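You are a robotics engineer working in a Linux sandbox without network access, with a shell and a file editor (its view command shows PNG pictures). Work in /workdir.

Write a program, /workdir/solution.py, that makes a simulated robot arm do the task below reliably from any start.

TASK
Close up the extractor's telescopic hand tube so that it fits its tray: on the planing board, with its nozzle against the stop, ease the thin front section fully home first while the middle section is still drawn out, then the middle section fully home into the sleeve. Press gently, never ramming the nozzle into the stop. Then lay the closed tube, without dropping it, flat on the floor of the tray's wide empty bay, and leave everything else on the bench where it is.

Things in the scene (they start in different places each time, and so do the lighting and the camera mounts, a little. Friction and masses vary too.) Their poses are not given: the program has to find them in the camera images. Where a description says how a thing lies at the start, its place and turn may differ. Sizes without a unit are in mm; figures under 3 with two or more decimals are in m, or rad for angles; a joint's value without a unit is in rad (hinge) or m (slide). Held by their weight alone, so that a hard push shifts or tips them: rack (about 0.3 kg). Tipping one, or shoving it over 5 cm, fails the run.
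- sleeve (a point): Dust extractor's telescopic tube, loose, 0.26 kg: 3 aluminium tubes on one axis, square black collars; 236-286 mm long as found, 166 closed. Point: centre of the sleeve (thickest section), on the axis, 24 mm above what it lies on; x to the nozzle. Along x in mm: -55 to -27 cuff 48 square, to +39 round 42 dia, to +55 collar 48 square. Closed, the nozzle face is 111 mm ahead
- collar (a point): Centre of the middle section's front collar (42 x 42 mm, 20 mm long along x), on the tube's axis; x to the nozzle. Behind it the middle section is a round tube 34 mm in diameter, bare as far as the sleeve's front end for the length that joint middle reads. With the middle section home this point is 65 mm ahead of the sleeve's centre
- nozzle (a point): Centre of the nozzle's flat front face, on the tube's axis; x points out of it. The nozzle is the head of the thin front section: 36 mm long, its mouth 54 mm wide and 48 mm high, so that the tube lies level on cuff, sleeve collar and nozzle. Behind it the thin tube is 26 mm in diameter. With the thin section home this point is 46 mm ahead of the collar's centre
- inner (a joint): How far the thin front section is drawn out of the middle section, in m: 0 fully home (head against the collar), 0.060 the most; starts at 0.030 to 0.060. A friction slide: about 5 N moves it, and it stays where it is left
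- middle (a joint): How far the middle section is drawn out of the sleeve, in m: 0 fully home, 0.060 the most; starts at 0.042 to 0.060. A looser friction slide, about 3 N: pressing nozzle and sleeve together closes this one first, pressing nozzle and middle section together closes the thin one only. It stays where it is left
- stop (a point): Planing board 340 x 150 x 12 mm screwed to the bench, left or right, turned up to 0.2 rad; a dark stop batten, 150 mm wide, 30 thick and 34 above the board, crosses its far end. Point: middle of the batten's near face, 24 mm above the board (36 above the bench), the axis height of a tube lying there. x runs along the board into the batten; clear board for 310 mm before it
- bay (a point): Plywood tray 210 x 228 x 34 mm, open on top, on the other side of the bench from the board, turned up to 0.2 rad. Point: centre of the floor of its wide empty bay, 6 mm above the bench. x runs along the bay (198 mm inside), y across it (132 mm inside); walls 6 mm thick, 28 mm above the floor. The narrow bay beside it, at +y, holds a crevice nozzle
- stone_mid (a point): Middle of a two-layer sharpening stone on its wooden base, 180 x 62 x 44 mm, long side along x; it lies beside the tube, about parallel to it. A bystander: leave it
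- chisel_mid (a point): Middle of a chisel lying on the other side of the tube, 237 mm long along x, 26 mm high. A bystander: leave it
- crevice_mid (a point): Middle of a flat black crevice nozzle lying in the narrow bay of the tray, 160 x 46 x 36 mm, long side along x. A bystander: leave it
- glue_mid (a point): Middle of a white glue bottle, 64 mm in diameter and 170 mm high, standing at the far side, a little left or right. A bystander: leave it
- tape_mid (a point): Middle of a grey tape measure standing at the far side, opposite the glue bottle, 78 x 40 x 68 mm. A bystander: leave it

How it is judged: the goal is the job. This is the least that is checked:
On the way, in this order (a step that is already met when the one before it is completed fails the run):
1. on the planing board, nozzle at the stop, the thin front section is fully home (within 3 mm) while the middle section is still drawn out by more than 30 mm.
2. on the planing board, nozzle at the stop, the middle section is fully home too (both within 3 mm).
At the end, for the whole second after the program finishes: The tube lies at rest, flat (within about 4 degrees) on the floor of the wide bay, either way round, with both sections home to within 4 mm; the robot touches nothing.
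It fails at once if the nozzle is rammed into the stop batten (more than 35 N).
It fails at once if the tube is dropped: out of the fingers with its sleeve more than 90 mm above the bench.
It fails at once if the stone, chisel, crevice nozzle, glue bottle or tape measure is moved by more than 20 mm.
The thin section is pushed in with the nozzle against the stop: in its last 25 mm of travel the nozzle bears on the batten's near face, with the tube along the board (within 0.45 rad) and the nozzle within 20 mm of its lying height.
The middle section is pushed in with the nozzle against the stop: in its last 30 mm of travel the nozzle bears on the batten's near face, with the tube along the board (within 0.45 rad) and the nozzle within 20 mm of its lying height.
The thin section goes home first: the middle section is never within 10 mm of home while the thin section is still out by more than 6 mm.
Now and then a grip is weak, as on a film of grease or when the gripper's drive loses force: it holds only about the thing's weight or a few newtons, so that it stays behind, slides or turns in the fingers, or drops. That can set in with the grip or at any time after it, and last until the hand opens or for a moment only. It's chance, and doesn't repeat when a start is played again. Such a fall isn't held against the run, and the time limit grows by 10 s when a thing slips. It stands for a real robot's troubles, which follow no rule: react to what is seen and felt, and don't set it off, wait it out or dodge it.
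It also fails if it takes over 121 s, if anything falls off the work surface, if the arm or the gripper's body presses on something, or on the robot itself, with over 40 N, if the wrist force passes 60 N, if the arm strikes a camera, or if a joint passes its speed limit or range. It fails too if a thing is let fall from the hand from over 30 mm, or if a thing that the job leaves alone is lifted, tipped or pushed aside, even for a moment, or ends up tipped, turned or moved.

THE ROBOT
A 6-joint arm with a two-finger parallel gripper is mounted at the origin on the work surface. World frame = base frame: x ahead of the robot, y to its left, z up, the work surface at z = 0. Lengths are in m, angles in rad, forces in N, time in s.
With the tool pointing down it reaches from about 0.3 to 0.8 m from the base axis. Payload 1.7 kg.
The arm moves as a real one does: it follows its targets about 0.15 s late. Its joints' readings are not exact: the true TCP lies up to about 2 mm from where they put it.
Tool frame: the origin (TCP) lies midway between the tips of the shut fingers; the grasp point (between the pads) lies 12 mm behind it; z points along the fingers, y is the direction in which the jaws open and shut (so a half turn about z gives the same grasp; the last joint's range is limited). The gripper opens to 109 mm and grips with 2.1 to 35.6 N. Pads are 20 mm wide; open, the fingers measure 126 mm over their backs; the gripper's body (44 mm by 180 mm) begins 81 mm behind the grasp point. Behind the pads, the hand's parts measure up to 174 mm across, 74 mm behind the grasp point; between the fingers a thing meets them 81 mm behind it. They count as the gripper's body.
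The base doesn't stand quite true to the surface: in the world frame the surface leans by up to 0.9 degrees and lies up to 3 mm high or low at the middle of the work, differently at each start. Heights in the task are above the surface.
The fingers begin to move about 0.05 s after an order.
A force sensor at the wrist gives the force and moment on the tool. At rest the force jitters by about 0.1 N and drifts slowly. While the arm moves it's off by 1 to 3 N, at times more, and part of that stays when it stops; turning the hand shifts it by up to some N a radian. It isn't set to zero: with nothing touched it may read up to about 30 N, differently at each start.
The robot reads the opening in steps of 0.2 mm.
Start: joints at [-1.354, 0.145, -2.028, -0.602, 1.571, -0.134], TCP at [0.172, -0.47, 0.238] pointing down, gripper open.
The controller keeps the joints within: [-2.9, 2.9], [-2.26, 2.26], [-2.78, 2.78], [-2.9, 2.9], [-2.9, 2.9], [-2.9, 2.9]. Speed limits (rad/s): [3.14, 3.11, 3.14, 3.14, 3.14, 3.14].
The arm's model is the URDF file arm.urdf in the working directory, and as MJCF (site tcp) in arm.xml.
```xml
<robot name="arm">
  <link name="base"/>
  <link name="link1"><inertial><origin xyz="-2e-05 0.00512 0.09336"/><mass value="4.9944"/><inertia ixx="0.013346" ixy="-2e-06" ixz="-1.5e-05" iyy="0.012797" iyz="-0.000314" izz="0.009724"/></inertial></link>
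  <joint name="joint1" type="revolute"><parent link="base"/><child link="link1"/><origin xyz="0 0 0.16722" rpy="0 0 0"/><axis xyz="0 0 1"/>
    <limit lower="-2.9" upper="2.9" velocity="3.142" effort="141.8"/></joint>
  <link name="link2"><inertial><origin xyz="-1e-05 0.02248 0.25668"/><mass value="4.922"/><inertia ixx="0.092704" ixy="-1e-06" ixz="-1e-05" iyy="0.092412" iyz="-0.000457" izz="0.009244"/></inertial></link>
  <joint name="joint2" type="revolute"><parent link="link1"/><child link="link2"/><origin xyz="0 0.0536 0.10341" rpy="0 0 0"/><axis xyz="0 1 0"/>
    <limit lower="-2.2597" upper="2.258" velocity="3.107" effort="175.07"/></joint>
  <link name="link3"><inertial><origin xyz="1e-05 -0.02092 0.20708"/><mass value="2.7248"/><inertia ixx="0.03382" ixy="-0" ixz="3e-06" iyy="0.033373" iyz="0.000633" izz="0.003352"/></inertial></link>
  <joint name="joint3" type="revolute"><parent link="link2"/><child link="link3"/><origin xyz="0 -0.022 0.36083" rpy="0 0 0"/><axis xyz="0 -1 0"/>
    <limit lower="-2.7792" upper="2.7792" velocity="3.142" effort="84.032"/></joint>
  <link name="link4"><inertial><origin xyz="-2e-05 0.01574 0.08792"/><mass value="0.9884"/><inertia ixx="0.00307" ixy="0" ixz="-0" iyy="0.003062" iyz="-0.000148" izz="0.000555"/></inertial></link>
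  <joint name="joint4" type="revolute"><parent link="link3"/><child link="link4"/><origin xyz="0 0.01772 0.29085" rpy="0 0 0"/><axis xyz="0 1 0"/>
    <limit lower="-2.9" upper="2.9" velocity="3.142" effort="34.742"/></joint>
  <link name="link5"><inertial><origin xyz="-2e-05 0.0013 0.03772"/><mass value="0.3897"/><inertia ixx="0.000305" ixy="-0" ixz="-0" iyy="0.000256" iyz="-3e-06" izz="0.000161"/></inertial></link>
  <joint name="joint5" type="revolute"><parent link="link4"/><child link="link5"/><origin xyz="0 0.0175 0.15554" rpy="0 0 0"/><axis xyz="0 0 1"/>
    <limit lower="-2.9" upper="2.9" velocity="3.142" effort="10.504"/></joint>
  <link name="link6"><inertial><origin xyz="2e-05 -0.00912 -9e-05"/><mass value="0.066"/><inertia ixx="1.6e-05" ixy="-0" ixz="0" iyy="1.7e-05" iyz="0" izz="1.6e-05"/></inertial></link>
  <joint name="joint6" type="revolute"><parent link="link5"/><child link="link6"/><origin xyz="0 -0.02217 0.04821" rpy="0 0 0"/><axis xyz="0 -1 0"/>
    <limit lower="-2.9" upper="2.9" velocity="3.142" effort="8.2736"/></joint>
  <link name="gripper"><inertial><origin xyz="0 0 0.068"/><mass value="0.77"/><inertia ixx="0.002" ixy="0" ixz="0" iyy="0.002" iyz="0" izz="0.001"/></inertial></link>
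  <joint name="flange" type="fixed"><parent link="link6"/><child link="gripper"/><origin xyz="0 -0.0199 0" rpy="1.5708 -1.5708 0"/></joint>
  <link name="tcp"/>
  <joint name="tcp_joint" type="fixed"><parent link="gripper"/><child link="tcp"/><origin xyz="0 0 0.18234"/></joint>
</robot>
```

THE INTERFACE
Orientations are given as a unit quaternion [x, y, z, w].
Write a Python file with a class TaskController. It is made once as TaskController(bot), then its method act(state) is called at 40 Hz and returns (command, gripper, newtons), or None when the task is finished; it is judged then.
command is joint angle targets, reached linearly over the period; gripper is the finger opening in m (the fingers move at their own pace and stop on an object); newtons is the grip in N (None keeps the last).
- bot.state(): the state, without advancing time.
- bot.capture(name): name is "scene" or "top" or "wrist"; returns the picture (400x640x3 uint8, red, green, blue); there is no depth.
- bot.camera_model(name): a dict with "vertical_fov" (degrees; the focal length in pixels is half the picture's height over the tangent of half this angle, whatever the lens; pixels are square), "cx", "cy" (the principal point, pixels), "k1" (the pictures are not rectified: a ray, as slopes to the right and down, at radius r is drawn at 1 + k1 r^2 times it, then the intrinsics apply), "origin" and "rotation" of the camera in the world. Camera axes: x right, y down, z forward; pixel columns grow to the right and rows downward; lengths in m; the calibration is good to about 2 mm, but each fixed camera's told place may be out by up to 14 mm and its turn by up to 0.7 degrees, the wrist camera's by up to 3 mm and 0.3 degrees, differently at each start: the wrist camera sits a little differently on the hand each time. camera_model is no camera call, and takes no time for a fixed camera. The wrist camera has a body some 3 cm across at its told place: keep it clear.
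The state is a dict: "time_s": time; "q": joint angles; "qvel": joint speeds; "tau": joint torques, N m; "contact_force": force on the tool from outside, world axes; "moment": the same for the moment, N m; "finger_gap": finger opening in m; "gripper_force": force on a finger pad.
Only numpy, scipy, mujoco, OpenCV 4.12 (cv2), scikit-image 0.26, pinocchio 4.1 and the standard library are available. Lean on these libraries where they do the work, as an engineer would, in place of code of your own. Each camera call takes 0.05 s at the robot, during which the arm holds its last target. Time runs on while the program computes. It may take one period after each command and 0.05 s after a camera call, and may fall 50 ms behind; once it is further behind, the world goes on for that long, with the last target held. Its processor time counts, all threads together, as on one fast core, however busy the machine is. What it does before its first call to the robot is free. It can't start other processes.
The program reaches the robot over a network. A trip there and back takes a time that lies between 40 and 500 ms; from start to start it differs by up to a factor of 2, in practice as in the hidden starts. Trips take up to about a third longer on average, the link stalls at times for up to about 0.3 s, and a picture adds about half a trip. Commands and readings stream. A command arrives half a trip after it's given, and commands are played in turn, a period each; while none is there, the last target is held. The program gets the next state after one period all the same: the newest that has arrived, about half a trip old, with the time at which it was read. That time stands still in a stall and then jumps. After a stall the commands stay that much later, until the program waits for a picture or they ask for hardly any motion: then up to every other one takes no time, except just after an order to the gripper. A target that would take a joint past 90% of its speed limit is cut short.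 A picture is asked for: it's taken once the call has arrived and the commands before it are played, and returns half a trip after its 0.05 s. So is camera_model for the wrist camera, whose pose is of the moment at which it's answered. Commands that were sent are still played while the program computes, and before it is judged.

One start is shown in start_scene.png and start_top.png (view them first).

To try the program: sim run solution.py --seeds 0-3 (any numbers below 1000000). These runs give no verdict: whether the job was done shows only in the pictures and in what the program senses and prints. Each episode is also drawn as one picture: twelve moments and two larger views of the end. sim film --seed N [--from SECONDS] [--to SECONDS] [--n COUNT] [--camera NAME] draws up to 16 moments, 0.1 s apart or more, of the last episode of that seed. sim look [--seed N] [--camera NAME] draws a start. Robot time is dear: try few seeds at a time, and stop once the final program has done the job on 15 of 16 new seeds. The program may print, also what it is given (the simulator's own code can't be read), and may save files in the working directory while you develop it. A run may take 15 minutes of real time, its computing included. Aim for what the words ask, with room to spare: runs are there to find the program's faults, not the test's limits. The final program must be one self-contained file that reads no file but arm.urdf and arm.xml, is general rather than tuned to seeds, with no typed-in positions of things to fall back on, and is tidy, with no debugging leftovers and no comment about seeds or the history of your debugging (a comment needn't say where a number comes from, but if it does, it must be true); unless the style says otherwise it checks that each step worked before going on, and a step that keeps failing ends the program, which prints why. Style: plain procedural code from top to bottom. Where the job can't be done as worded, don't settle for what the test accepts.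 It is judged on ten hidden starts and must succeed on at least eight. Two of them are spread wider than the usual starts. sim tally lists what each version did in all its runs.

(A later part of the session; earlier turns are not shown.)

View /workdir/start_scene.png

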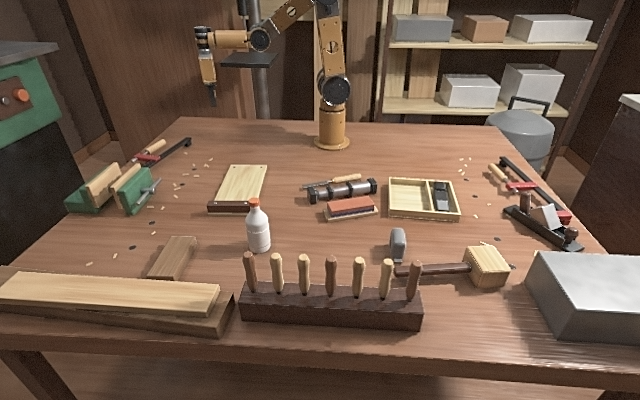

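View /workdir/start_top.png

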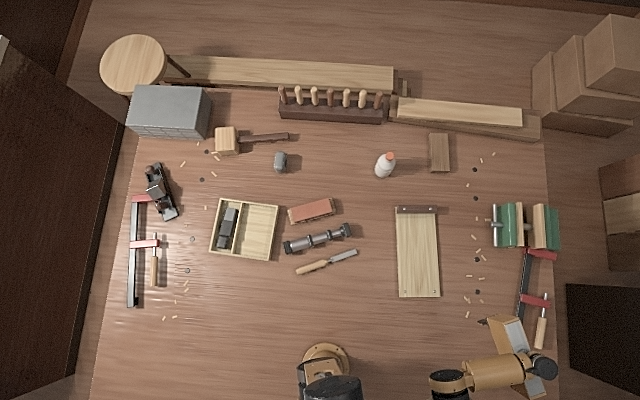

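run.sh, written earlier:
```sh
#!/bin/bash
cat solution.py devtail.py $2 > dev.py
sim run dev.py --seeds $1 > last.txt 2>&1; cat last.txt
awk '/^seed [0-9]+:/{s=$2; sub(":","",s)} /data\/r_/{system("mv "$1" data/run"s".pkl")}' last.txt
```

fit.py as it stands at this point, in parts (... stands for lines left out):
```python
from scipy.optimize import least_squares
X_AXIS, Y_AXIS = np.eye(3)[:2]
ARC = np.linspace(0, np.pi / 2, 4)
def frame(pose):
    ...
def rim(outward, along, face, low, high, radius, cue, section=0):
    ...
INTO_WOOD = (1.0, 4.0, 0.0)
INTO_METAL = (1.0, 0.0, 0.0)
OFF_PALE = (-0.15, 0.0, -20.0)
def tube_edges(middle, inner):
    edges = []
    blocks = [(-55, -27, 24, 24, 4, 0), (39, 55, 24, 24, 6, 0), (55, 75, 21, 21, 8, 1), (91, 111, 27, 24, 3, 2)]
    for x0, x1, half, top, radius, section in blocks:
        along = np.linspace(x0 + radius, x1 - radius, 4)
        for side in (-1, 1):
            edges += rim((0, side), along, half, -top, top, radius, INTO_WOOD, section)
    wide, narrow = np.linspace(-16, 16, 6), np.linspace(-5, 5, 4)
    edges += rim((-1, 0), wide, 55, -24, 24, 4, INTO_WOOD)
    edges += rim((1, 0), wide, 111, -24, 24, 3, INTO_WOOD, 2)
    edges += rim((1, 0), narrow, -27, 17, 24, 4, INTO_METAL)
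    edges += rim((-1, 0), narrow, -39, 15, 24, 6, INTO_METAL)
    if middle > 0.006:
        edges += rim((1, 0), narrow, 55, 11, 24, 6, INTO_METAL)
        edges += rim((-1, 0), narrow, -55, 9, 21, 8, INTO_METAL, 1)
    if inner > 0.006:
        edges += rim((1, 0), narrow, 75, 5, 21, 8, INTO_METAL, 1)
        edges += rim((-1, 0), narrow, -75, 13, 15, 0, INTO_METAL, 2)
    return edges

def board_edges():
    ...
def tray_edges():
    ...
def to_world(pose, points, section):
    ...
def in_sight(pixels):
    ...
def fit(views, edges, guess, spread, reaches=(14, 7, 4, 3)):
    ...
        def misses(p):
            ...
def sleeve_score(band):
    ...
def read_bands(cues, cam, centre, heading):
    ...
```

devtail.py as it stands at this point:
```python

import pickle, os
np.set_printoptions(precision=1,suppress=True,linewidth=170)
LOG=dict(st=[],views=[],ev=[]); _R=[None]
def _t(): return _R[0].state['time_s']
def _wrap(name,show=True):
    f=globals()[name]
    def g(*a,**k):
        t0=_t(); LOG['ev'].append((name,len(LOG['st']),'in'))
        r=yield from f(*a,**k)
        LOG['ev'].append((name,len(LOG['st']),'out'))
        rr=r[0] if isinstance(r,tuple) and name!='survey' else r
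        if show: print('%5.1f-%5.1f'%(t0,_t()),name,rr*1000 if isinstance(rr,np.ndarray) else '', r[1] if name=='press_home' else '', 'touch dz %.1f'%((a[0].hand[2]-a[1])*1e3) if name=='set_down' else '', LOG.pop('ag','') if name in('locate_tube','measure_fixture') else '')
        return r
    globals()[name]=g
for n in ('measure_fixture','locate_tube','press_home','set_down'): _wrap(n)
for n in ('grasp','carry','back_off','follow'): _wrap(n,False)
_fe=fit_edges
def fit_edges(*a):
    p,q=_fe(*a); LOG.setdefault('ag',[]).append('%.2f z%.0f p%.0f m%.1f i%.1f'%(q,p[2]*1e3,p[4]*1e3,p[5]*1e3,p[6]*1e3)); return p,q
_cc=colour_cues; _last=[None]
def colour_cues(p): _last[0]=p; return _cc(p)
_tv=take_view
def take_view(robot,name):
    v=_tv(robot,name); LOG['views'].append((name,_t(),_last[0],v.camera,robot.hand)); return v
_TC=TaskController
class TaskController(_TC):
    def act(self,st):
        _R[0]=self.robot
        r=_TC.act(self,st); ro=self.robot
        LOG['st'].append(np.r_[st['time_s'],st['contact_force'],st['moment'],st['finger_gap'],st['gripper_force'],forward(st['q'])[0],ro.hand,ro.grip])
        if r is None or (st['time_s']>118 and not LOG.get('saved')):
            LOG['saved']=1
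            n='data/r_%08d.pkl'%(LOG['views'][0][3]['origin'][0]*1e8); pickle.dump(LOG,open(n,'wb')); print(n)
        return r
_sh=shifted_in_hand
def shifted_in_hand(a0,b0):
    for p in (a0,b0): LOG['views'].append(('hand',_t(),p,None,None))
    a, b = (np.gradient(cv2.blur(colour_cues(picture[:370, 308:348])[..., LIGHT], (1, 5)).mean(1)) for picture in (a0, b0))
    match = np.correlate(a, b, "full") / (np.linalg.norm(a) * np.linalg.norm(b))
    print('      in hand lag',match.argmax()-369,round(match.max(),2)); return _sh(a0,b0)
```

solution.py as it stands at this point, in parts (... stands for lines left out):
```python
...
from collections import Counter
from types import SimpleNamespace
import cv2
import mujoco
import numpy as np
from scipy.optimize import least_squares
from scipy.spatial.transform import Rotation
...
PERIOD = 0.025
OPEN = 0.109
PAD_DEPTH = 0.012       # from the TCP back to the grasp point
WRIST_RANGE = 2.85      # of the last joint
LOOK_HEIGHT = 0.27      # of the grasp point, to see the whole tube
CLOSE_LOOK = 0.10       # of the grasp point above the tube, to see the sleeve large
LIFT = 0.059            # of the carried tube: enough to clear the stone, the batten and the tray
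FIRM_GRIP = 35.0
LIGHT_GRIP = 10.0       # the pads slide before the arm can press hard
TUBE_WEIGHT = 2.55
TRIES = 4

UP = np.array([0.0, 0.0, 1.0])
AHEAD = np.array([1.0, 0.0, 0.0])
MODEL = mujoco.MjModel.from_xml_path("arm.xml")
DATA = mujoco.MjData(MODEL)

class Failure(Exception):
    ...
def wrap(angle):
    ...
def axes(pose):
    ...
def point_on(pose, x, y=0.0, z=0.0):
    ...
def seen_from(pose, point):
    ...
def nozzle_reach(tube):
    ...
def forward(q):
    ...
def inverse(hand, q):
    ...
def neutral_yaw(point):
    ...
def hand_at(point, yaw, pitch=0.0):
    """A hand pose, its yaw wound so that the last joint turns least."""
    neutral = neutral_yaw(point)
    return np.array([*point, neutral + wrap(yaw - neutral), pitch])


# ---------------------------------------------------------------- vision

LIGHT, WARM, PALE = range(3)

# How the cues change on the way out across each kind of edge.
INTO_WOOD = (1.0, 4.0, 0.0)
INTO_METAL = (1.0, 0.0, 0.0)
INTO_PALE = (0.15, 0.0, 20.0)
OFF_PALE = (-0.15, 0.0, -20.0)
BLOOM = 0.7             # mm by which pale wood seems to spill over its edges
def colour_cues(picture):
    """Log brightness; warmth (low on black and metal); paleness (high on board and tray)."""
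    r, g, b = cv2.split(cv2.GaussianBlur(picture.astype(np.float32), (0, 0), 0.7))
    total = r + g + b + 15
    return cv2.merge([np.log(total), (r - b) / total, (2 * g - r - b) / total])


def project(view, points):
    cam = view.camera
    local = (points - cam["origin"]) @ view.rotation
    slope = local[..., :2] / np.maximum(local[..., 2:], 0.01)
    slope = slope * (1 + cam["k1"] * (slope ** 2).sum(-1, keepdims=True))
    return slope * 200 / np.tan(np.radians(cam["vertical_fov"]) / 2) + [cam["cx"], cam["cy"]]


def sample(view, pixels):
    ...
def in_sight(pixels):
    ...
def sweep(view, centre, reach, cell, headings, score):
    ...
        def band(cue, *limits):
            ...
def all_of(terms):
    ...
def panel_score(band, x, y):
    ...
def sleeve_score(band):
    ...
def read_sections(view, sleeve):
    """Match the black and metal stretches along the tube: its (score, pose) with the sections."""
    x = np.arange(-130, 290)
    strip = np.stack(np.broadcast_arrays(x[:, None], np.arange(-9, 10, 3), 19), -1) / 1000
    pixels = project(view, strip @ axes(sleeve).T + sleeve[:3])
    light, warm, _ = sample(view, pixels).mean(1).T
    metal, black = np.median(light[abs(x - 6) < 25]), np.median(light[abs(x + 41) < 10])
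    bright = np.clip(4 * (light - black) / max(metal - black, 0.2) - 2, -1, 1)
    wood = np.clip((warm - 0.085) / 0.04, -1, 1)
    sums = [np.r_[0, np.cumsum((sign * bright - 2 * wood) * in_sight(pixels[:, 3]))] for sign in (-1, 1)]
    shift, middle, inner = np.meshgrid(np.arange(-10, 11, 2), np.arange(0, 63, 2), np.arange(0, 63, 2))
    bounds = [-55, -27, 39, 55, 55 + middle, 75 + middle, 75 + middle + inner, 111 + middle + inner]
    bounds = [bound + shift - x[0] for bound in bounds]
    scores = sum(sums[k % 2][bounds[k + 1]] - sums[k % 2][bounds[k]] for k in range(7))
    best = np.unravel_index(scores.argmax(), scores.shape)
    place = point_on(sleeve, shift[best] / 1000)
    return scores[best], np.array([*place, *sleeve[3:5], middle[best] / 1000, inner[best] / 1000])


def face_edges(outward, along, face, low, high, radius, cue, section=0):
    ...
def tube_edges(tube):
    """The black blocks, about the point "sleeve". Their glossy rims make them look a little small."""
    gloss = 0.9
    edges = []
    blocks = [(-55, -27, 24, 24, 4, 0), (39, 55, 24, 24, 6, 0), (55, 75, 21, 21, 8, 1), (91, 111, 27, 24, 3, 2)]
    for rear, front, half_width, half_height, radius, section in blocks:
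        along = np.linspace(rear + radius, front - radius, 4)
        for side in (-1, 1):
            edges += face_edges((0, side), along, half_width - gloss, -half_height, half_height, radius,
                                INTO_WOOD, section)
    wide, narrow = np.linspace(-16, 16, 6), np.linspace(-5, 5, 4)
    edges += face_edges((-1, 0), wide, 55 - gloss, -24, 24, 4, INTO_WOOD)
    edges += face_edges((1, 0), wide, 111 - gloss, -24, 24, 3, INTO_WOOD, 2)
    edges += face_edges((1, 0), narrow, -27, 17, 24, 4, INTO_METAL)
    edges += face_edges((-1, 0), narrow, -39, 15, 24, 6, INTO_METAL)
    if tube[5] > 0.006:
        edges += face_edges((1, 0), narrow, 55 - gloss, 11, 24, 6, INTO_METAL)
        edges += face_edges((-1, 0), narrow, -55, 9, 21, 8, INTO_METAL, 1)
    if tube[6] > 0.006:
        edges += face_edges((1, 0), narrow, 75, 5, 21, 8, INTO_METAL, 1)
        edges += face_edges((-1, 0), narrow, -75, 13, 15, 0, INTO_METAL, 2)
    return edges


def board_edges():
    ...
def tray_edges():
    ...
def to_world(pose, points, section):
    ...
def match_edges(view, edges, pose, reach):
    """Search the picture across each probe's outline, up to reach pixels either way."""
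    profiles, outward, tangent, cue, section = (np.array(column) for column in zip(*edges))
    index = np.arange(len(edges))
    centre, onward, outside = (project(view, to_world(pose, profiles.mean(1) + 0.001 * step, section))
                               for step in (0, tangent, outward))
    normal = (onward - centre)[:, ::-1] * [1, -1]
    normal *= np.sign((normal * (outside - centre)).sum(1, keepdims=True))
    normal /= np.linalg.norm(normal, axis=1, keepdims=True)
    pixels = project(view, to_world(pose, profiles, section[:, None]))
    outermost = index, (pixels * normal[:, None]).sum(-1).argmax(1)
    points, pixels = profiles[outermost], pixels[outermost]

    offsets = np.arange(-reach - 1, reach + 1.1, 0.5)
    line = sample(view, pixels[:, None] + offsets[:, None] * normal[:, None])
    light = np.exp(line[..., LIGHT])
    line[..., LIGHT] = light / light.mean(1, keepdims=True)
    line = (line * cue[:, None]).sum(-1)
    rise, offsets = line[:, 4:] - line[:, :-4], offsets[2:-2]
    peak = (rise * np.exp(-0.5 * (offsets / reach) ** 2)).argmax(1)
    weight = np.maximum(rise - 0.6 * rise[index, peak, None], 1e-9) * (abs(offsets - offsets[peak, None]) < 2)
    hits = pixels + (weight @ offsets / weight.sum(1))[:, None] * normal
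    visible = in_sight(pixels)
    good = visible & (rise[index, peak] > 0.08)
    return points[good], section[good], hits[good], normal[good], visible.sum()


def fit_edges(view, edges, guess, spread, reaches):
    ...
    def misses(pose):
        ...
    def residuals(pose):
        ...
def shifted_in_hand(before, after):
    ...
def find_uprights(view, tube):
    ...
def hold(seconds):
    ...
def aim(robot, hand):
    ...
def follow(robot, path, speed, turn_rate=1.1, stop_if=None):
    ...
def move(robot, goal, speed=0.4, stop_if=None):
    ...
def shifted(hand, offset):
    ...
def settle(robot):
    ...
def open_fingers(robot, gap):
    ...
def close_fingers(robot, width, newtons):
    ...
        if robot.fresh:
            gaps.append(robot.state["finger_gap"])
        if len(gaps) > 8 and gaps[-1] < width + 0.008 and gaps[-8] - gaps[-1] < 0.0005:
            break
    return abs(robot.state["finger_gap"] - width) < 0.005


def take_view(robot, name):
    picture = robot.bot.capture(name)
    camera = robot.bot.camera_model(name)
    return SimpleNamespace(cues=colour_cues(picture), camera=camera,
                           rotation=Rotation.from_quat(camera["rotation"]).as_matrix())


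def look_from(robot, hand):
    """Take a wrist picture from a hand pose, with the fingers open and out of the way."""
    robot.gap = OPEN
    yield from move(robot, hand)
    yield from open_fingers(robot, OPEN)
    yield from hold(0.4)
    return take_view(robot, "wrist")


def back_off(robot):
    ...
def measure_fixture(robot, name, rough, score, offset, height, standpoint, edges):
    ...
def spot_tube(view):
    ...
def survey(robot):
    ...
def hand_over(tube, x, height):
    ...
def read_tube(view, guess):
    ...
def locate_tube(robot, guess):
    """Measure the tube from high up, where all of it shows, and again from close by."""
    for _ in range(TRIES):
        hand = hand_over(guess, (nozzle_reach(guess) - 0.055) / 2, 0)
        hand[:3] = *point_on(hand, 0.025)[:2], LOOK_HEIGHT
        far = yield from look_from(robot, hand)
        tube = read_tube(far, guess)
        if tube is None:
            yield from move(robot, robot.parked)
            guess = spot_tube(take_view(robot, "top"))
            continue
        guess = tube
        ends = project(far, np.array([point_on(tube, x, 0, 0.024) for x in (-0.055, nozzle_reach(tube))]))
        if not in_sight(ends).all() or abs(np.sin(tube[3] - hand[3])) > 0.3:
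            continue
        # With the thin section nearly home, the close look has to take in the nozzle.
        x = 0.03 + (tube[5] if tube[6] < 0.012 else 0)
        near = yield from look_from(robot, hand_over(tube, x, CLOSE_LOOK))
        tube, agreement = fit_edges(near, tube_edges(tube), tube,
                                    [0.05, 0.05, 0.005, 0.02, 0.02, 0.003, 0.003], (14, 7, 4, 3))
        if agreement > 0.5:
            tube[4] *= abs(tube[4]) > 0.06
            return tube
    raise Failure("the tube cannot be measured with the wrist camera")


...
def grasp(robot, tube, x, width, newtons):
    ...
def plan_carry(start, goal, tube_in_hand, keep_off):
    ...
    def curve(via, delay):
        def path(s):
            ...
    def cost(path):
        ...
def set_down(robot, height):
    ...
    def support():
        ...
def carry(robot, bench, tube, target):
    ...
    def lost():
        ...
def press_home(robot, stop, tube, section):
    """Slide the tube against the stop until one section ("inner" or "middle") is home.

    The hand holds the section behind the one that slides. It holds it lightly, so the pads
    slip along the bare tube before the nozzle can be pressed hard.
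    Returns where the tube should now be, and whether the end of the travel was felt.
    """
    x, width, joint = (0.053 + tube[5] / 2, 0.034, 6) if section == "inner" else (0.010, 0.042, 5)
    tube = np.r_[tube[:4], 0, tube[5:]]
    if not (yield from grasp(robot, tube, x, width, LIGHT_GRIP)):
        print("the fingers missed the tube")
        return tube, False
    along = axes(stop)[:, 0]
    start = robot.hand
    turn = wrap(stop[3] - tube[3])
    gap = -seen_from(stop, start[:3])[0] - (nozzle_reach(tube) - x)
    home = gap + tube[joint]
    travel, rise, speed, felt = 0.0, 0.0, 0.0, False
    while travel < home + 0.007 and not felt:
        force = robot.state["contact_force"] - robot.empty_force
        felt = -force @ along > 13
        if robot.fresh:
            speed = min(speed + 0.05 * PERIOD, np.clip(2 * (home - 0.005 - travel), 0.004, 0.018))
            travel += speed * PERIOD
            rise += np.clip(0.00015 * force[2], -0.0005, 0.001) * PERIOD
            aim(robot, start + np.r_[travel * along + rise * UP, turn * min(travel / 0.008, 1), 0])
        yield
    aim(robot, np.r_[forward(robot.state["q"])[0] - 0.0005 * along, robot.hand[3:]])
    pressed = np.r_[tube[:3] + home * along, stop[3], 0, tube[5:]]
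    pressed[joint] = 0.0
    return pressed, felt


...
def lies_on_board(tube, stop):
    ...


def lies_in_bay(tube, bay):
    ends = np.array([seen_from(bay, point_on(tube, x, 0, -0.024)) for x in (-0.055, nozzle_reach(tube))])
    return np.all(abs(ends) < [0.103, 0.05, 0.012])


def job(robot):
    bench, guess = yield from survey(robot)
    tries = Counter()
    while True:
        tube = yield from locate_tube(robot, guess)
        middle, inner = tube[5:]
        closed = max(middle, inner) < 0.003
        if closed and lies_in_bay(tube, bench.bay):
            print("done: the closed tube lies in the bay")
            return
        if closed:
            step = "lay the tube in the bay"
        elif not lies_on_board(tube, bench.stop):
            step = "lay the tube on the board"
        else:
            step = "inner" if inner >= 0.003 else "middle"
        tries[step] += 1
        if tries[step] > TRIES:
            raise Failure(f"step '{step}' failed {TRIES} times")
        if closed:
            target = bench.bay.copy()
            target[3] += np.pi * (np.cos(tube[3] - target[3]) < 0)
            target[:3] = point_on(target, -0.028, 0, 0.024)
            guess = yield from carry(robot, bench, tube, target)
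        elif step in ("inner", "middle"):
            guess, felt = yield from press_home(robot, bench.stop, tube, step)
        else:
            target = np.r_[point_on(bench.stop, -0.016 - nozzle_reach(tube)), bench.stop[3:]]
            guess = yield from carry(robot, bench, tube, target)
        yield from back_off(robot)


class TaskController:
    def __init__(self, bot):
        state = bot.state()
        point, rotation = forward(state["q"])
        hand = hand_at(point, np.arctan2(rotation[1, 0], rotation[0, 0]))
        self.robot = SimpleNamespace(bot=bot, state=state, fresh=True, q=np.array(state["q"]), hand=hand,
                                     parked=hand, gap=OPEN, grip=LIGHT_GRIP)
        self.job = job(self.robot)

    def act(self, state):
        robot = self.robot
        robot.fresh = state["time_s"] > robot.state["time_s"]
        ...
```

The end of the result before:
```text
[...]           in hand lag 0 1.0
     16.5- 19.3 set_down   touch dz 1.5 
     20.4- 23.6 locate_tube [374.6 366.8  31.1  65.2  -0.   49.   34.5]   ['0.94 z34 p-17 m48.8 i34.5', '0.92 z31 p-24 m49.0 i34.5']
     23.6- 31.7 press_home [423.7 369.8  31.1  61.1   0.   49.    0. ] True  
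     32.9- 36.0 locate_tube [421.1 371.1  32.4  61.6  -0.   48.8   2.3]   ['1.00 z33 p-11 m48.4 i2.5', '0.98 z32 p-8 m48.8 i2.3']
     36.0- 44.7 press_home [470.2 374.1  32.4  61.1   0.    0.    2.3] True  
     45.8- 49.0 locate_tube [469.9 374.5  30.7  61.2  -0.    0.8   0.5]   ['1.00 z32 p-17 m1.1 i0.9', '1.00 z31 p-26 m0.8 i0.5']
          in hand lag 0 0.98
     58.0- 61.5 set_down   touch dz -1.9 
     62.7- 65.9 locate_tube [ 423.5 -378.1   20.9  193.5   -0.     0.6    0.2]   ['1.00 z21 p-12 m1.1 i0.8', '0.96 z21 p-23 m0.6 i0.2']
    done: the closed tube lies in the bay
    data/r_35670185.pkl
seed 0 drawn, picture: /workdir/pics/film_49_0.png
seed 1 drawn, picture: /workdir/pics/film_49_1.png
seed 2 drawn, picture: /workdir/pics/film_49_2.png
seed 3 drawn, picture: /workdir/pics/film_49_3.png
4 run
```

```bash
cd /workdir; cat > dev9.py <<'E'
from solution import *
import solution as S,pickle,sys
np.set_printoptions(precision=1,suppress=True,linewidth=170)
def V(v): return SimpleNamespace(cues=colour_cues(v[2]),camera=v[3],rotation=Rotation.from_quat(v[3]['rotation']).as_matrix())
def draw(v,view,t,Z=3):
    im=cv2.resize(v[2][...,::-1],None,fx=Z,fy=Z,interpolation=cv2.INTER_CUBIC); p,s,h,n,_=match_edges(view,tube_edges(t),t,3)
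    for a,b in zip(project(view,to_world(t,p,s)),h):
        cv2.circle(im,tuple(((a+.5)*Z).astype(int).tolist()),2,(0,255,0),-1); cv2.circle(im,tuple(((b+.5)*Z).astype(int).tolist()),1,(0,0,255),-1)
    return im[:,265*Z:390*Z]
if __name__=='__main__':
  out=[]
  for s,k in ((3,3),(3,9),(0,9)):
    L=pickle.load(open(f'data/run{s}.pkl','rb')); a,b=L['views'][k:k+2]
    g=np.r_[a[4][:2],.024 if k==3 else .036,a[4][3],0,0,0]; g[:3]=point_on(g,-.08)
    t=read_tube(V(a),g); out.append(draw(a,V(a),t)); print(t*1e3)
    t,q=fit_edges(V(b),tube_edges(t),t,[0.05, 0.05, 0.005, 0.02, 0.02, 0.003, 0.003], (14, 7, 4, 3)); out.append(draw(b,V(b),t)); print(t*1e3)
  cv2.imwrite('m.png',np.hstack(out))
E
python3 dev9.py
```

View /workdir/m.png

```text
[  470.5    78.     23.4 -1719.     -2.7    56.4    25.4]
[  469.     79.2    20.8 -1719.6    -0.9    55.1    25.4]
[422.7 371.3  33.8  60.8 -12.8  48.2   2.4]
[421.1 371.1  32.5  61.7  -8.6  48.8   2.3]
[ 374.3 -238.4   39.7   22.2  -12.3   56.8    2.2]
[ 372.7 -238.    37.2   20.7   -2.6   57.1    1.6]
```

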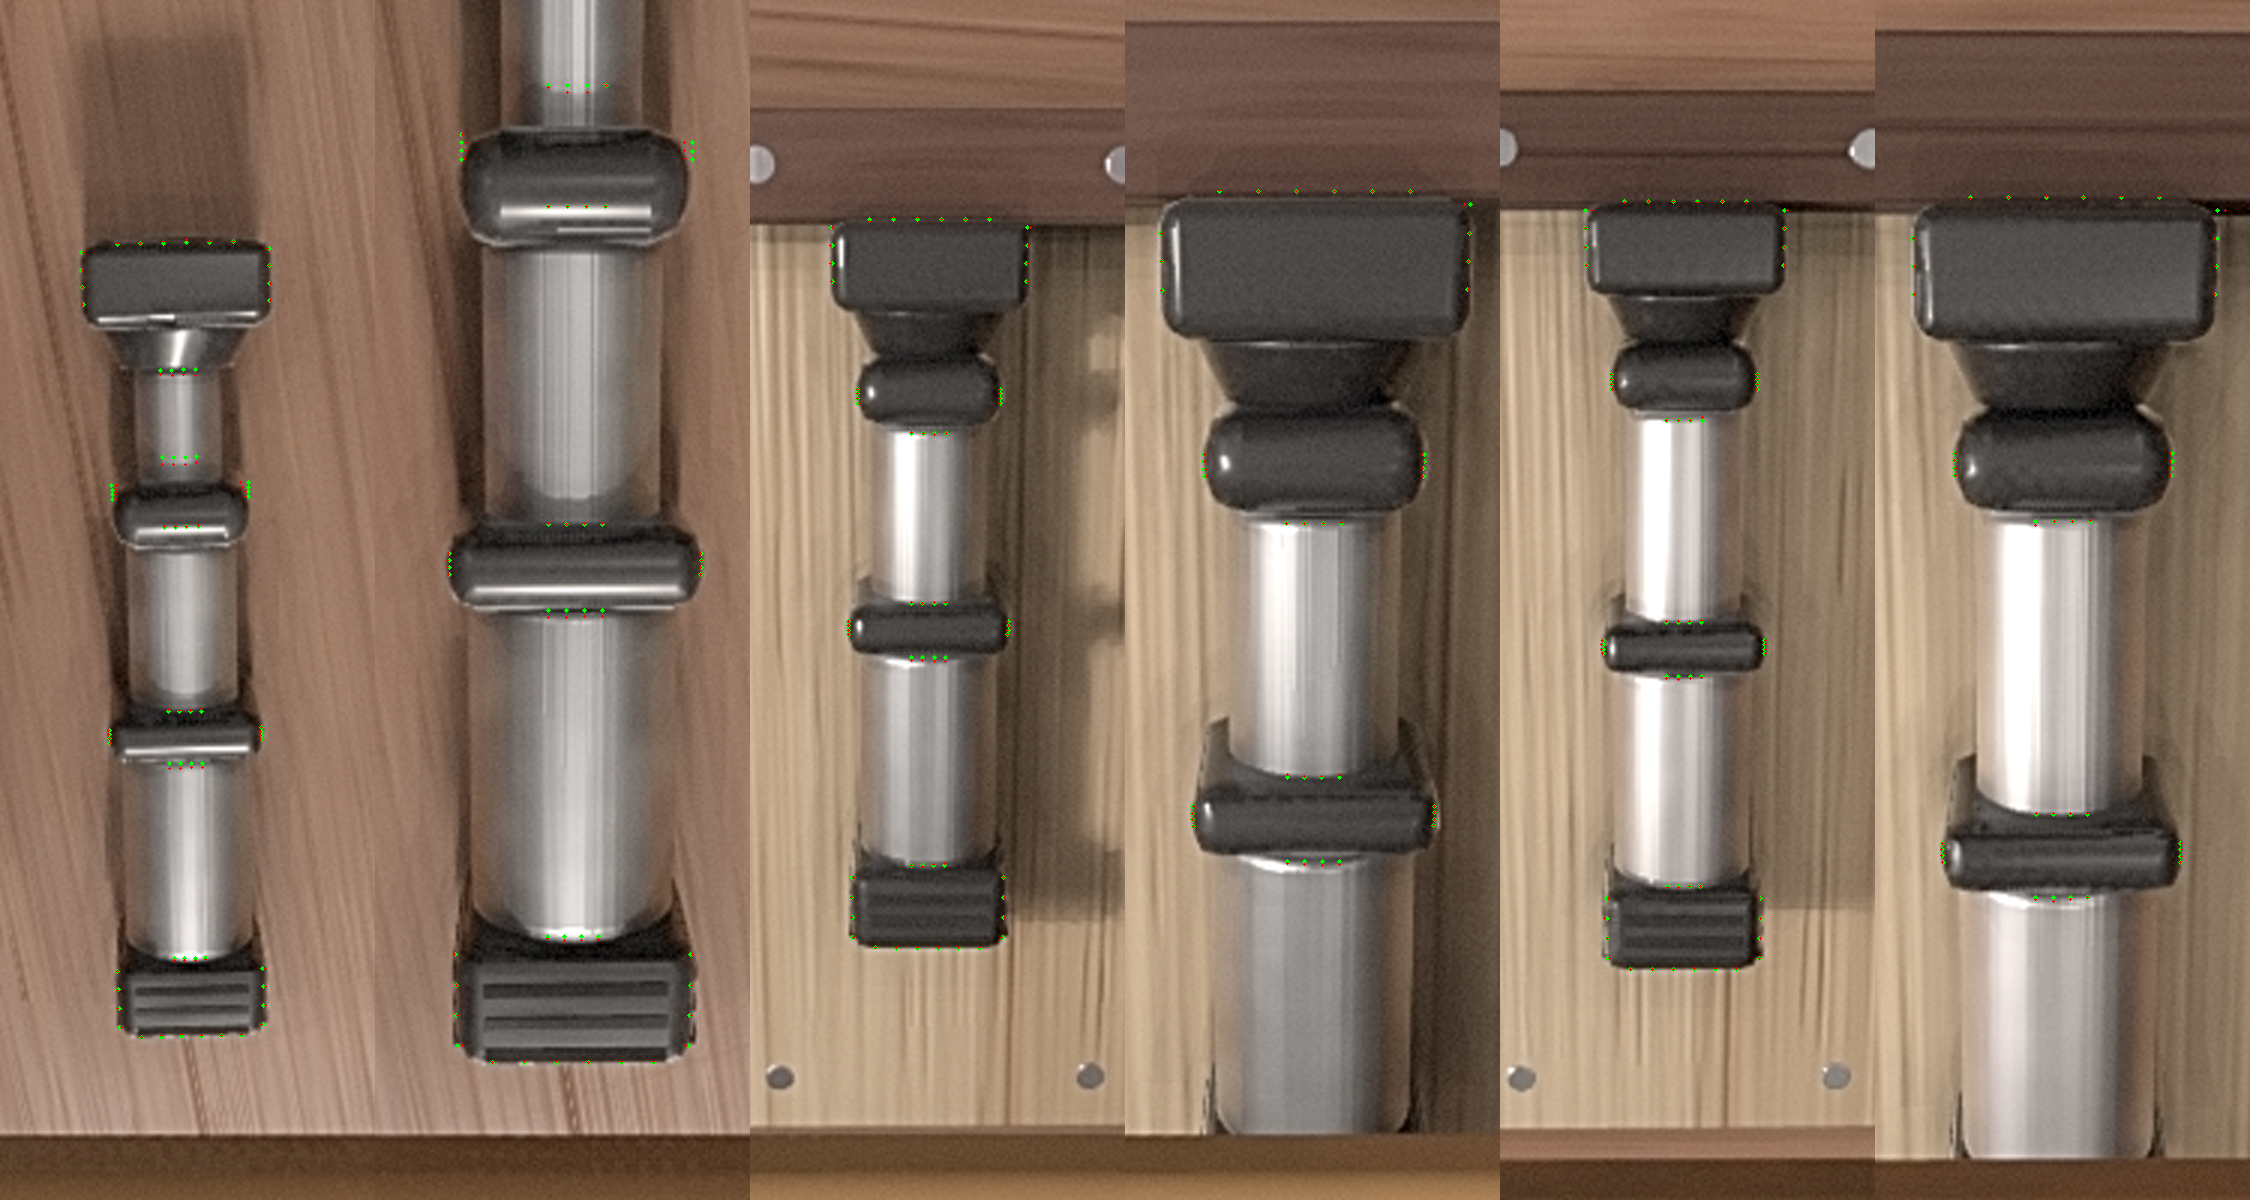

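```bash
cd /workdir; python3 - <<'E'
s=open('solution.py').read()
def rep(a,b):
    global s
    assert a in s,a
    s=s.replace(a,b)
rep('''def project(view''','''def remove_glints(view, rows):
    """Darken bright streaks across a wrist picture that are less than so many rows high."""
    view.cues[..., LIGHT] = cv2.morphologyEx(view.cues[..., LIGHT], cv2.MORPH_OPEN, np.ones((rows, 1)))


def project(view''')
rep('''        tube = read_tube(far, guess)''','''        remove_glints(far, 9)
        tube = read_tube(far, guess)''')
rep('''        tube, agreement = fit_edges(near,''','''        remove_glints(near, 15)
        tube, agreement = fit_edges(near,''')
rep("wide, 111 - gloss,","wide, 111,")
rep("if tube[5] > 0.006","if tube[5] > 0.01"); rep("if tube[6] > 0.006","if tube[6] > 0.01")
open('solution.py','w').write(s)
E
cat > dev10.py <<'E'
from dev9 import *
import glob
for s in sys.argv[1:]:
    L=pickle.load(open(f'data/run{s}.pkl','rb')); vs=L['views']; o=[]
    for a,b in zip(vs,vs[1:]):
        if a[0]=='wrist' and b[0]=='wrist' and abs(a[4][2]-.27)<.001 and b[4][2]<.2:
            g=np.r_[a[4][:2],b[4][2]-.1,a[4][3],0,0,0]; g[:3]=point_on(g,-.06)
            A,B=V(a),V(b); remove_glints(A,9); remove_glints(B,15)
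            t=read_tube(A,g)
            if t is None: o.append('None'); continue
            u,q=fit_edges(B,tube_edges(t),t,[0.05, 0.05, 0.005, 0.02, 0.02, 0.003, 0.003], (14, 7, 4, 3))
            o.append('z%.0f/%.0f m%.1f/%.1f i%.1f/%.1f q%.2f'%(*(np.c_[t,u][[2,5,6]].ravel()*1e3),q))
    print(s,' | '.join(o))
E
python3 dev10.py 0 1 2 3
```

```text
0 z25/24 m58.3/57.9 i54.8/54.8 q0.96 | z39/36 m57.8/57.2 i54.6/54.6 q1.00 | z40/37 m56.7/57.2 i1.3/0.8 q1.00 | z38/35 m0.1/0.7 i0.5/1.1 q1.00 | z37/37 m0.3/1.8 i0.1/1.6 q0.77
1 z23/21 m48.5/49.8 i38.9/38.9 q0.86 | z42/39 m48.6/48.6 i38.7/38.7 q0.88 | z41/39 m49.0/48.8 i2.2/0.4 q1.00 | z41/38 m-0.1/-0.2 i0.3/0.2 q0.96 | z35/33 m0.6/4.4 i1.8/5.6 q0.85
2 z22/22 m54.4/53.9 i46.5/46.5 q0.82 | z38/36 m54.0/53.8 i47.4/47.4 q1.00 | z40/37 m53.8/53.9 i1.0/0.8 q1.00 | z38/35 m-0.2/0.0 i0.6/0.8 q0.96 | z23/22 m-1.0/-0.9 i-0.4/-0.3 q0.98
3 z24/21 m48.4/47.3 i32.1/32.1 q0.86 | z34/31 m48.7/48.9 i32.7/32.7 q1.00 | z33/31 m48.4/49.0 i1.8/1.5 q1.00 | z32/30 m0.3/0.8 i0.5/1.0 q0.98 | z20/21 m-0.2/0.3 i-0.2/0.3 q1.00
```

```bash
cd /workdir; python3 - <<'E'
s=open('solution.py').read()
def rep(a,b):
    global s
    assert a in s,a
    s=s.replace(a,b)
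a=s.index("LIGHT, WARM, PALE = range(3)"); b=s.index("def project(")
s=s[:a]+'''# Colour cues: log brightness; warmth (low on black and metal); paleness (high on the board
# and the tray); log brightness without the glints that cross the collars.
LIGHT, WARM, PALE, MATT = range(4)

# How the cues change on the way out across each kind of edge.
INTO_WOOD = (1.0, 4.0, 0.0, 0.0)
INTO_METAL = (0.0, 0.0, 0.0, 1.0)
INTO_PALE = (0.15, 0.0, 20.0, 0.0)
OFF_PALE = (-0.15, 0.0, -20.0, 0.0)
BLOOM = 0.7             # mm by which pale wood seems to spill over its edges


def colour_cues(picture, glint_rows=9):
    r, g, b = cv2.split(cv2.GaussianBlur(picture.astype(np.float32), (0, 0), 0.7))
    total = r + g + b + 15
    light = np.log(total)
    matt = cv2.morphologyEx(light, cv2.MORPH_OPEN, np.ones((glint_rows, 1)))
    return cv2.merge([light, (r - b) / total, (2 * g - r - b) / total, matt])


'''+s[b:]
rep("        remove_glints(far, 9)\n",""); rep("        remove_glints(near, 15)\n","")
rep("light, warm, _ = sample","_, warm, _, light = sample")
rep('''    light = np.exp(line[..., LIGHT])
    line[..., LIGHT] = light / light.mean(1, keepdims=True)''','''    light = np.exp(line[..., [LIGHT, MATT]])
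    line[..., [LIGHT, MATT]] = light / light.mean(1, keepdims=True)''')
rep("def take_view(robot, name):","def take_view(robot, name, glint_rows=9):"); rep("cues=colour_cues(picture), camera","cues=colour_cues(picture, glint_rows), camera")
rep("def look_from(robot, hand):","def look_from(robot, hand, glint_rows=9):"); rep('return take_view(robot, "wrist")','return take_view(robot, "wrist", glint_rows)')
rep("hand_over(tube, x, CLOSE_LOOK))","hand_over(tube, x, CLOSE_LOOK), glint_rows=15)")
rep("0.003, 0.003], (14, 7, 4, 3))","0.003, 0.003], (10, 6, 3, 3))")
rep("felt = -force @ along > 13","felt = -force @ along > HOME_FORCE")
rep("TUBE_WEIGHT = 2.55\n","HOME_FORCE = 12.0       # more than it takes to slide either section\nTUBE_WEIGHT = 2.55\n")
a=s.index("def job("); b=s.index("class TaskController")
s=s[:a]+'''def job(robot):
    bench, guess = yield from survey(robot)
    tries = Counter()
    felt_home = {"inner": False, "middle": False}

    def is_home(section, seen):
        return seen < (0.0035 if felt_home[section] else 0.0015)

    while True:
        tube = yield from locate_tube(robot, guess)
        middle, inner = tube[5:]
        if middle + inner < 0.012:
            # The collars merge in the pictures, so only the sum is measured.
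            middle, inner = tube[5:] = middle + inner, 0.0

        if middle + inner < 0.005 and lies_in_bay(tube, bench.bay):
            print("done: the closed tube lies in the bay")
            return
        if not is_home("inner", inner) and middle < 0.03:
            raise Failure("the middle section has slid in before the thin one and cannot be drawn out again")

        if is_home("inner", inner) and is_home("middle", middle):
            step = "lay the tube in the bay"
            target = bench.bay.copy()
            target[3] += np.pi * (np.cos(tube[3] - target[3]) < 0)
            target[:3] = point_on(target, -0.028, 0, 0.024)
            guess = yield from carry(robot, bench, tube, target)
        elif not lies_on_board(tube, bench.stop):
            step = "lay the tube on the board"
            target = np.r_[point_on(bench.stop, -0.016 - nozzle_reach(tube)), bench.stop[3:]]
            guess = yield from carry(robot, bench, tube, target)
        else:
            section = "middle" if is_home("inner", inner) else "inner"
            step = f"press the {section} section home"
            guess, felt_home[section] = yield from press_home(robot, bench.stop, tube, section)
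        yield from back_off(robot)


'''+s[b:]
rep('''            step = "lay the tube in the bay"
''','''            count_try("lay the tube in the bay")
''');rep('''            step = "lay the tube on the board"
''','''            count_try("lay the tube on the board")
''');rep('''step = f"press the {section} section home"''','''count_try(f"press the {section} section home")''')
rep('''    def is_home(''','''    def count_try(step):
        tries[step] += 1
        if tries[step] > TRIES:
            raise Failure(f"could not {step} in {TRIES} tries")

    def is_home(''')
open('solution.py','w').write(s)
E
sed -i 's/def colour_cues(p): _last\[0\]=p; return _cc(p)/def colour_cues(p,*a): _last[0]=p; return _cc(p,*a)/; s/def take_view(robot,name):/def take_view(robot,name,*a):/; s/v=_tv(robot,name);/v=_tv(robot,name,*a);/' devtail.py
sed -i 's/def V(v): return SimpleNamespace(cues=colour_cues(v\[2\])/def V(v,r=9): return SimpleNamespace(cues=colour_cues(v[2],r)/' dev9.py
sed -i 's/A,B=V(a),V(b);.*/A,B=V(a),V(b,15)/; s/(14, 7, 4, 3)/(10,6,3,3)/' dev10.py; python3 dev10.py 0 1 2 3; ./run.sh 4-9
```

```text
0 z26/25 m58.1/57.4 i54.7/54.7 q0.96 | z40/37 m57.6/56.7 i54.6/54.6 q1.00 | z40/37 m56.7/57.1 i1.3/0.8 q0.98 | z39/36 m0.2/0.6 i0.4/0.9 q0.98 | z35/35 m-0.1/0.4 i-0.0/0.5 q0.98
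1 z24/24 m48.4/47.8 i38.7/38.7 q0.92 | z42/39 m48.7/48.6 i37.7/37.7 q0.92 | z41/39 m49.0/48.7 i-2.4/-1.9 q1.00 | z41/38 m-0.0/-0.1 i0.2/0.2 q0.96 | z37/33 m-3.7/-1.7 i-3.1/-1.1 q0.98
2 z23/23 m54.2/53.5 i46.3/46.3 q0.82 | z39/37 m53.9/53.5 i47.5/47.5 q0.96 | z40/38 m53.8/53.8 i-0.9/-0.8 q1.00 | z38/36 m-1.5/-0.7 i-0.9/-0.1 q0.98 | z25/23 m-1.0/-0.3 i-0.9/-0.2 q1.00
3 z24/21 m48.4/47.4 i32.1/32.1 q0.92 | z34/32 m48.5/48.5 i33.2/33.2 q1.00 | z34/32 m48.3/48.7 i1.6/1.4 q0.98 | z33/31 m0.6/1.0 i0.4/0.9 q0.96 | z21/21 m0.6/-0.0 i0.4/-0.2 q0.98
seed 4: ran (67.68 s, 1.11 s of it while the program computed)
  peaks (forces smoothed over 0.04 s; joint_speed as a share of its limit): {'wrist_N': 20.05, 'joint_speed': 0.63}
  printed:
      0.0-  2.4 measure_fixture [ 563.4 -237.5   41.8  177.3    0.     0.     0. ]   ['1.00 z42 p0 m0.0 i0.0']
      2.4-  5.0 measure_fixture [471.4 369.5   5.6 180.3   0.    0.    0. ]   ['1.00 z6 p0 m0.0 i0.0']
      5.0-  9.0 locate_tube [490.8 -29.3  25.  880.8   0.   47.7  47.9]   ['1.00 z25 p6 m47.9 i47.9', '1.00 z25 p8 m47.7 i47.9']
          in hand lag 0 1.0
     16.1- 19.3 set_down   touch dz -2.3 
     20.4- 23.6 locate_tube [ 345.4 -277.8   39.9  176.7   -0.    46.7   46.6]   ['0.99 z42 p-4 m47.6 i46.6', '1.00 z40 p-8 m46.7 i46.6']
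     23.6- 32.4 press_home [ 408.3 -266.5   39.9  177.3    0.    46.7    0. ] True  
     33.5- 36.7 locate_tube [ 404.9 -266.2   38.6  177.4    0.    47.2   -0.3]   ['0.97 z41 p-2 m47.7 i1.0', '1.00 z39 p6 m47.2 i-0.3']
     36.7- 45.4 press_home [ 454.5 -257.3   38.6  177.3    0.     0.    -0.3] True  
     46.5- 49.7 locate_tube [ 451.6 -257.9   36.8  180.7   -0.    -0.4   -0.4]   ['0.98 z39 p-9 m0.0 i0.0', '1.00 z37 p-7 m-0.4 i-0.4']
          in hand lag 0 1.0
     58.3- 61.5 set_down   touch dz -0.1 
     62.5- 65.7 locate_tube [445.7 366.1  29.4 180.4  -0.   -0.3  -0.3]   ['1.00 z32 p-7 m-0.3 i-0.4', '0.98 z29 p-9 m-0.3 i-0.3']
    done: the closed tube lies in the bay
    data/r_35780700.pkl
seed 5: ran (79.8 s, 1.18 s of it while the program computed)
  peaks (forces smoothed over 0.04 s; joint_speed as a share of its limit): {'wrist_N': 22.37, 'joint_speed': 0.63}
  printed:
      0.0-  2.2 measure_fixture [ 430.6 -337.9   -1.   -89.4    0.     0.     0. ]   ['1.00 z-1 p0 m0.0 i0.0']
      2.2-  4.9 measure_fixture [585.4 407.4  37.8  -4.    0.    0.    0. ]   ['1.00 z38 p-0 m0.0 i0.0']
      4.9- 10.6 locate_tube [ 541.2   72.8   20.7 2556.1   -0.    47.4   31.4]   ['1.00 z23 p-7 m47.8 i31.4', '0.96 z21 p-12 m47.4 i31.4']
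          in hand lag 0 1.0
     20.1- 22.9 set_down   touch dz -0.1 
     24.0- 27.2 locate_tube [379.2 408.1  37.8  -0.2  -0.   47.6  30.8]   ['0.97 z40 p-1 m47.8 i30.8', '1.00 z38 p-2 m47.6 i30.8']
     27.2- 35.6 press_home [426.8 407.9  37.8  -4.    0.   47.6   0. ] True  
     36.7- 39.8 locate_tube [426.3 406.7  38.6  -8.    0.   48.3  -1.2]   ['0.95 z40 p3 m49.0 i-0.8', '1.00 z39 p7 m48.3 i-1.2']
     39.8- 48.1 press_home [475.5 406.5  38.6  -4.    0.    0.   -1.2] True  
     49.2- 52.3 locate_tube [474.4 406.4  37.6  -3.6  -0.   -1.1  -0.6]   ['1.00 z40 p-2 m-1.4 i-0.9', '1.00 z38 p-2 m-1.1 i-0.6']
          in hand lag 1 0.33
    the tube slipped on lifting
     58.3- 61.4 locate_tube [474.1 407.1  37.2  -9.1  -0.    0.    0.6]   ['1.00 z39 p-3 m0.1 i0.6', '0.96 z37 p-3 m0.0 i0.6']
          in hand lag 0 1.0
     70.4- 73.7 set_down   touch dz -0.8 
     74.8- 77.9 locate_tube [ 405.1 -337.5   23.   -91.4   -0.    -1.2   -1.1]   ['1.00 z25 p-10 m-1.3 i-1.2', '1.00 z23 p-11 m-1.2 i-1.1']
    done: the closed tube lies in the bay
    data/r_35882731.pkl
seed 6: ran (86.13 s, 1.32 s of it while the program computed)
  peaks (forces smoothed over 0.04 s; joint_speed as a share of its limit): {'wrist_N': 19.83, 'joint_speed': 0.65}
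  printed:
      0.0-  2.4 measure_fixture [ 412.5 -443.     8.7 -146.1    0.     0.     0. ]   ['1.00 z9 p0 m0.0 i0.0']
      2.4-  5.2 measure_fixture [ 558.1  273.2   46.9 -115.     0.     0.     0. ]   ['1.00 z47 p0 m0.0 i0.0']
      5.2- 19.4 locate_tube [  661.9   -58.4    27.3 -3919.4    -0.     52.8    58.1]   ['0.53 z33 p-2 m50.3 i53.1', '0.38 z33 p0 m51.4 i53.1', '0.94 z32 p-3 m53.6 i58.1', '0.92 z27 p-12 m52.8 i58.1']
          in hand lag 0 1.0
     29.6- 33.0 set_down   touch dz -3.3 
     34.2- 37.6 locate_tube [ 321.   300.8   43.9 -111.4   -0.    51.4   58.3]   ['0.96 z46 p-8 m52.7 i58.3', '0.96 z44 p-7 m51.4 i58.3']
     37.6- 48.2 press_home [ 396.8  292.    43.9 -115.     0.    51.4    0. ] True  
     49.5- 52.8 locate_tube [ 394.1  291.4   42.  -114.9    0.    51.7    0. ]   ['0.95 z44 p-2 m52.4 i0.7', '0.98 z42 p6 m51.7 i0.0']
     52.8- 61.9 press_home [ 447.7  285.2   42.  -115.     0.     0.     0. ] True  
     63.1- 66.5 locate_tube [ 445.8  285.    40.4 -112.2   -0.    -0.6    0. ]   ['0.98 z42 p-14 m-0.8 i-0.2', '1.00 z40 p-10 m-0.6 i0.0']
          in hand lag 0 0.98
     76.3- 79.4 set_down   touch dz 0.8 
     80.6- 84.0 locate_tube [ 386.6 -440.6   33.1 -143.2   -0.    -0.8   -0.3]   ['0.98 z35 p-12 m-1.1 i-0.5', '0.94 z33 p-15 m-0.8 i-0.3']
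    done: the closed tube lies in the bay
    data/r_39510652.pkl
seed 7: ran (71.91 s, 1.21 s of it while the program computed)
  peaks (forces smoothed over 0.04 s; joint_speed as a share of its limit): {'wrist_N': 21.73, 'joint_speed': 0.63}
  printed:
      0.0-  2.4 measure_fixture [ 417.4 -324.8    1.9 -128.2    0.     0.     0. ]   ['1.00 z2 p0 m0.0 i0.0']
      2.4-  5.0 measure_fixture [555.5 400.6  40.7 121.3   0.    0.    0. ]   ['1.00 z41 p-0 m0.0 i0.0']
      5.0-  9.8 locate_tube [  619.    173.8    27.  -2439.9     0.     57.3    38.1]   ['1.00 z28 p1 m57.2 i38.1', '0.92 z27 p1 m57.3 i38.1']
          in hand lag 0 1.0
     18.9- 21.7 set_down   touch dz 1.1 
     22.8- 26.0 locate_tube [336.7 375.   40.5 127.1  -0.   55.7  38.8]   ['1.00 z44 p-17 m56.1 i38.8', '0.98 z41 p-18 m55.7 i38.8']
     26.0- 34.8 press_home [389.9 381.5  40.5 121.3   0.   55.7   0. ] True  
     35.9- 39.0 locate_tube [388.1 382.5  40.8 122.7  -0.   56.2   0.7]   ['1.00 z42 p-7 m56.2 i0.9', '1.00 z41 p-2 m56.2 i0.7']
     39.0- 49.1 press_home [444.3 389.3  40.8 121.3   0.    0.    0.7] True  
     50.2- 53.4 locate_tube [444.4 390.4  39.6 123.2  -0.    0.3   0.4]   ['1.00 z42 p-17 m-0.2 i-0.1', '0.94 z40 p-21 m0.3 i0.4']
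          in hand lag 2 0.74
     62.4- 65.5 set_down   touch dz -0.2 
     66.7- 69.9 locate_tube [ 390.6 -321.7   24.4 -123.7   -0.     0.2   -0.3]   ['0.94 z26 p-10 m-0.6 i-1.1', '0.98 z24 p-17 m0.2 i-0.3']
    done: the closed tube lies in the bay
    data/r_33074188.pkl
seed 8: ran (77.01 s, 1.15 s of it while the program computed)
  peaks (forces smoothed over 0.04 s; joint_speed as a share of its limit): {'wrist_N': 20.98, 'joint_speed': 0.61}
  printed:
      0.0-  2.5 measure_fixture [ 646.1 -280.8   37.9   37.6    0.     0.     0. ]   ['1.00 z38 p0 m0.0 i0.0']
      2.5-  5.3 measure_fixture [ 509.6  346.6    4.9 -140.5    0.     0.     0. ]   ['1.00 z5 p0 m0.0 i0.0']
      5.3- 11.0 locate_tube [ 482.7  -77.2   24.2 1850.9   -0.    47.1   55.2]   ['1.00 z25 p1 m48.1 i55.2', '0.92 z24 p-4 m47.1 i55.2']
          in hand lag 0 1.0
     20.5- 23.7 set_down   touch dz -0.8 
     24.9- 28.3 locate_tube [ 417.  -289.3   37.2   35.2   -0.    47.3   55.5]   ['1.00 z39 p-8 m48.1 i55.5', '1.00 z37 p-11 m47.3 i55.5']
     28.3- 38.3 press_home [ 488.  -286.7   37.2   37.6    0.    47.3    0. ] True  
     39.5- 42.9 locate_tube [ 485.9 -285.    36.4   36.8   -0.    47.6    1.6]   ['0.97 z39 p-9 m47.2 i2.6', '0.95 z36 p-0 m47.6 i1.6']
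     42.9- 52.3 press_home [ 533.5 -283.2   36.4   37.6    0.     0.     1.6] True  
     53.5- 56.8 locate_tube [ 534.4 -282.9   35.9   36.4   -0.     0.7    0.9]   ['0.98 z39 p-7 m0.6 i0.8', '0.92 z36 p-14 m0.7 i0.9']
          in hand lag 0 0.98
     67.0- 70.2 set_down   touch dz 0.7 
     71.4- 74.9 locate_tube [ 482.7  352.8   27.8 -144.1   -0.    -0.4   -0. ]   ['0.96 z30 p-16 m-0.6 i-0.3', '0.94 z28 p-18 m-0.4 i-0.0']
    done: the closed tube lies in the bay
    data/r_38667133.pkl
seed 9: ran (121.85 s, 1.62 s of it while the program computed)
  peaks (forces smoothed over 0.04 s; joint_speed as a share of its limit): {'wrist_N': 24.8, 'joint_speed': 0.61}
  printed:
      0.0-  2.4 measure_fixture [ 549.8 -268.4   41.1   85.7    0.     0.     0. ]   ['1.00 z41 p0 m0.0 i0.0']
      2.4-  5.2 measure_fixture [448.  359.6   5.  115.9   0.    0.    0. ]   ['1.00 z5 p0 m0.0 i0.0']
      5.2- 10.4 locate_tube [  707.2    83.     21.9 -2587.5    -0.     57.2    50.4]   ['0.96 z23 p-15 m57.0 i50.4', '0.92 z22 p-15 m57.2 i50.4']
          in hand lag 2 0.39
    the tube slipped on lifting
     15.6- 18.8 set_down   touch dz 12.7 
     20.0- 23.5 locate_tube [  705.9    83.2    20.4 -2587.3    -0.     56.7    50.5]   ['0.94 z25 p-13 m57.0 i50.5', '0.94 z20 p-14 m56.7 i50.5']
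          in hand lag 0 1.0
     33.7- 36.3 set_down   touch dz 2.3 
     37.5- 40.9 locate_tube [ 316.6 -290.3   39.6   84.6   -0.    56.6   50.1]   ['0.99 z43 p-2 m57.1 i50.1', '0.96 z40 p-1 m56.6 i50.1']
     40.9- 50.2 press_home [ 383.  -284.6   39.6   85.7    0.    56.6    0. ] True  
     51.4- 54.8 locate_tube [ 380.4 -285.1   39.5   82.2    0.    57.3    0.8]   ['0.97 z42 p-0 m57.0 i1.2', '0.95 z40 p7 m57.3 i0.8']
     54.8- 64.5 press_home [ 438.6 -280.1   39.5   85.7    0.     0.     0.8] True  
     65.6- 69.0 locate_tube [ 437.6 -281.1   37.5   83.5   -0.     0.3    0.5]   ['1.00 z41 p-8 m0.2 i0.3', '0.94 z38 p-8 m0.3 i0.5']
          in hand lag 0 1.0
     78.0- 81.3 set_down   touch dz -0.5 
     82.5- 85.9 locate_tube [422.9 357.2  30.1 114.   -0.    5.    5.3]   ['0.94 z31 p-2 m0.4 i0.7', '0.75 z30 p-8 m5.0 i5.3']
          in hand lag 0 1.0
     95.0- 98.2 set_down   touch dz -1.0 
     99.4-102.8 locate_tube [ 413.5 -281.9   38.1   86.1   -0.    -0.6   -0.2]   ['0.98 z42 p-5 m-1.3 i-1.0', '1.00 z38 p-8 m-0.6 i-0.2']
          in hand lag 0 1.0
    111.7-115.0 set_down   touch dz -0.1 
    data/r_37630922.pkl
    116.3-119.7 locate_tube [421.9 357.   28.8 114.9  -0.   -1.1  -0.5]   ['1.00 z31 p-4 m-1.4 i-0.8', '0.98 z29 p-4 m-1.1 i-0.5']
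    done: the closed tube lies in the bay
    data/r_37630922.pkl
seed 4 drawn, picture: /workdir/pics/film_55_4.png
seed 5 drawn, picture: /workdir/pics/film_55_5.png
seed 6 drawn, picture: /workdir/pics/film_55_6.png
seed 7 drawn, picture: /workdir/pics/film_55_7.png
seed 8 drawn, picture: /workdir/pics/film_55_8.png
seed 9 drawn, picture: /workdir/pics/film_55_9.png
6 run
mv: cannot stat 'data/r_37630922.pkl': No such file or directory
```

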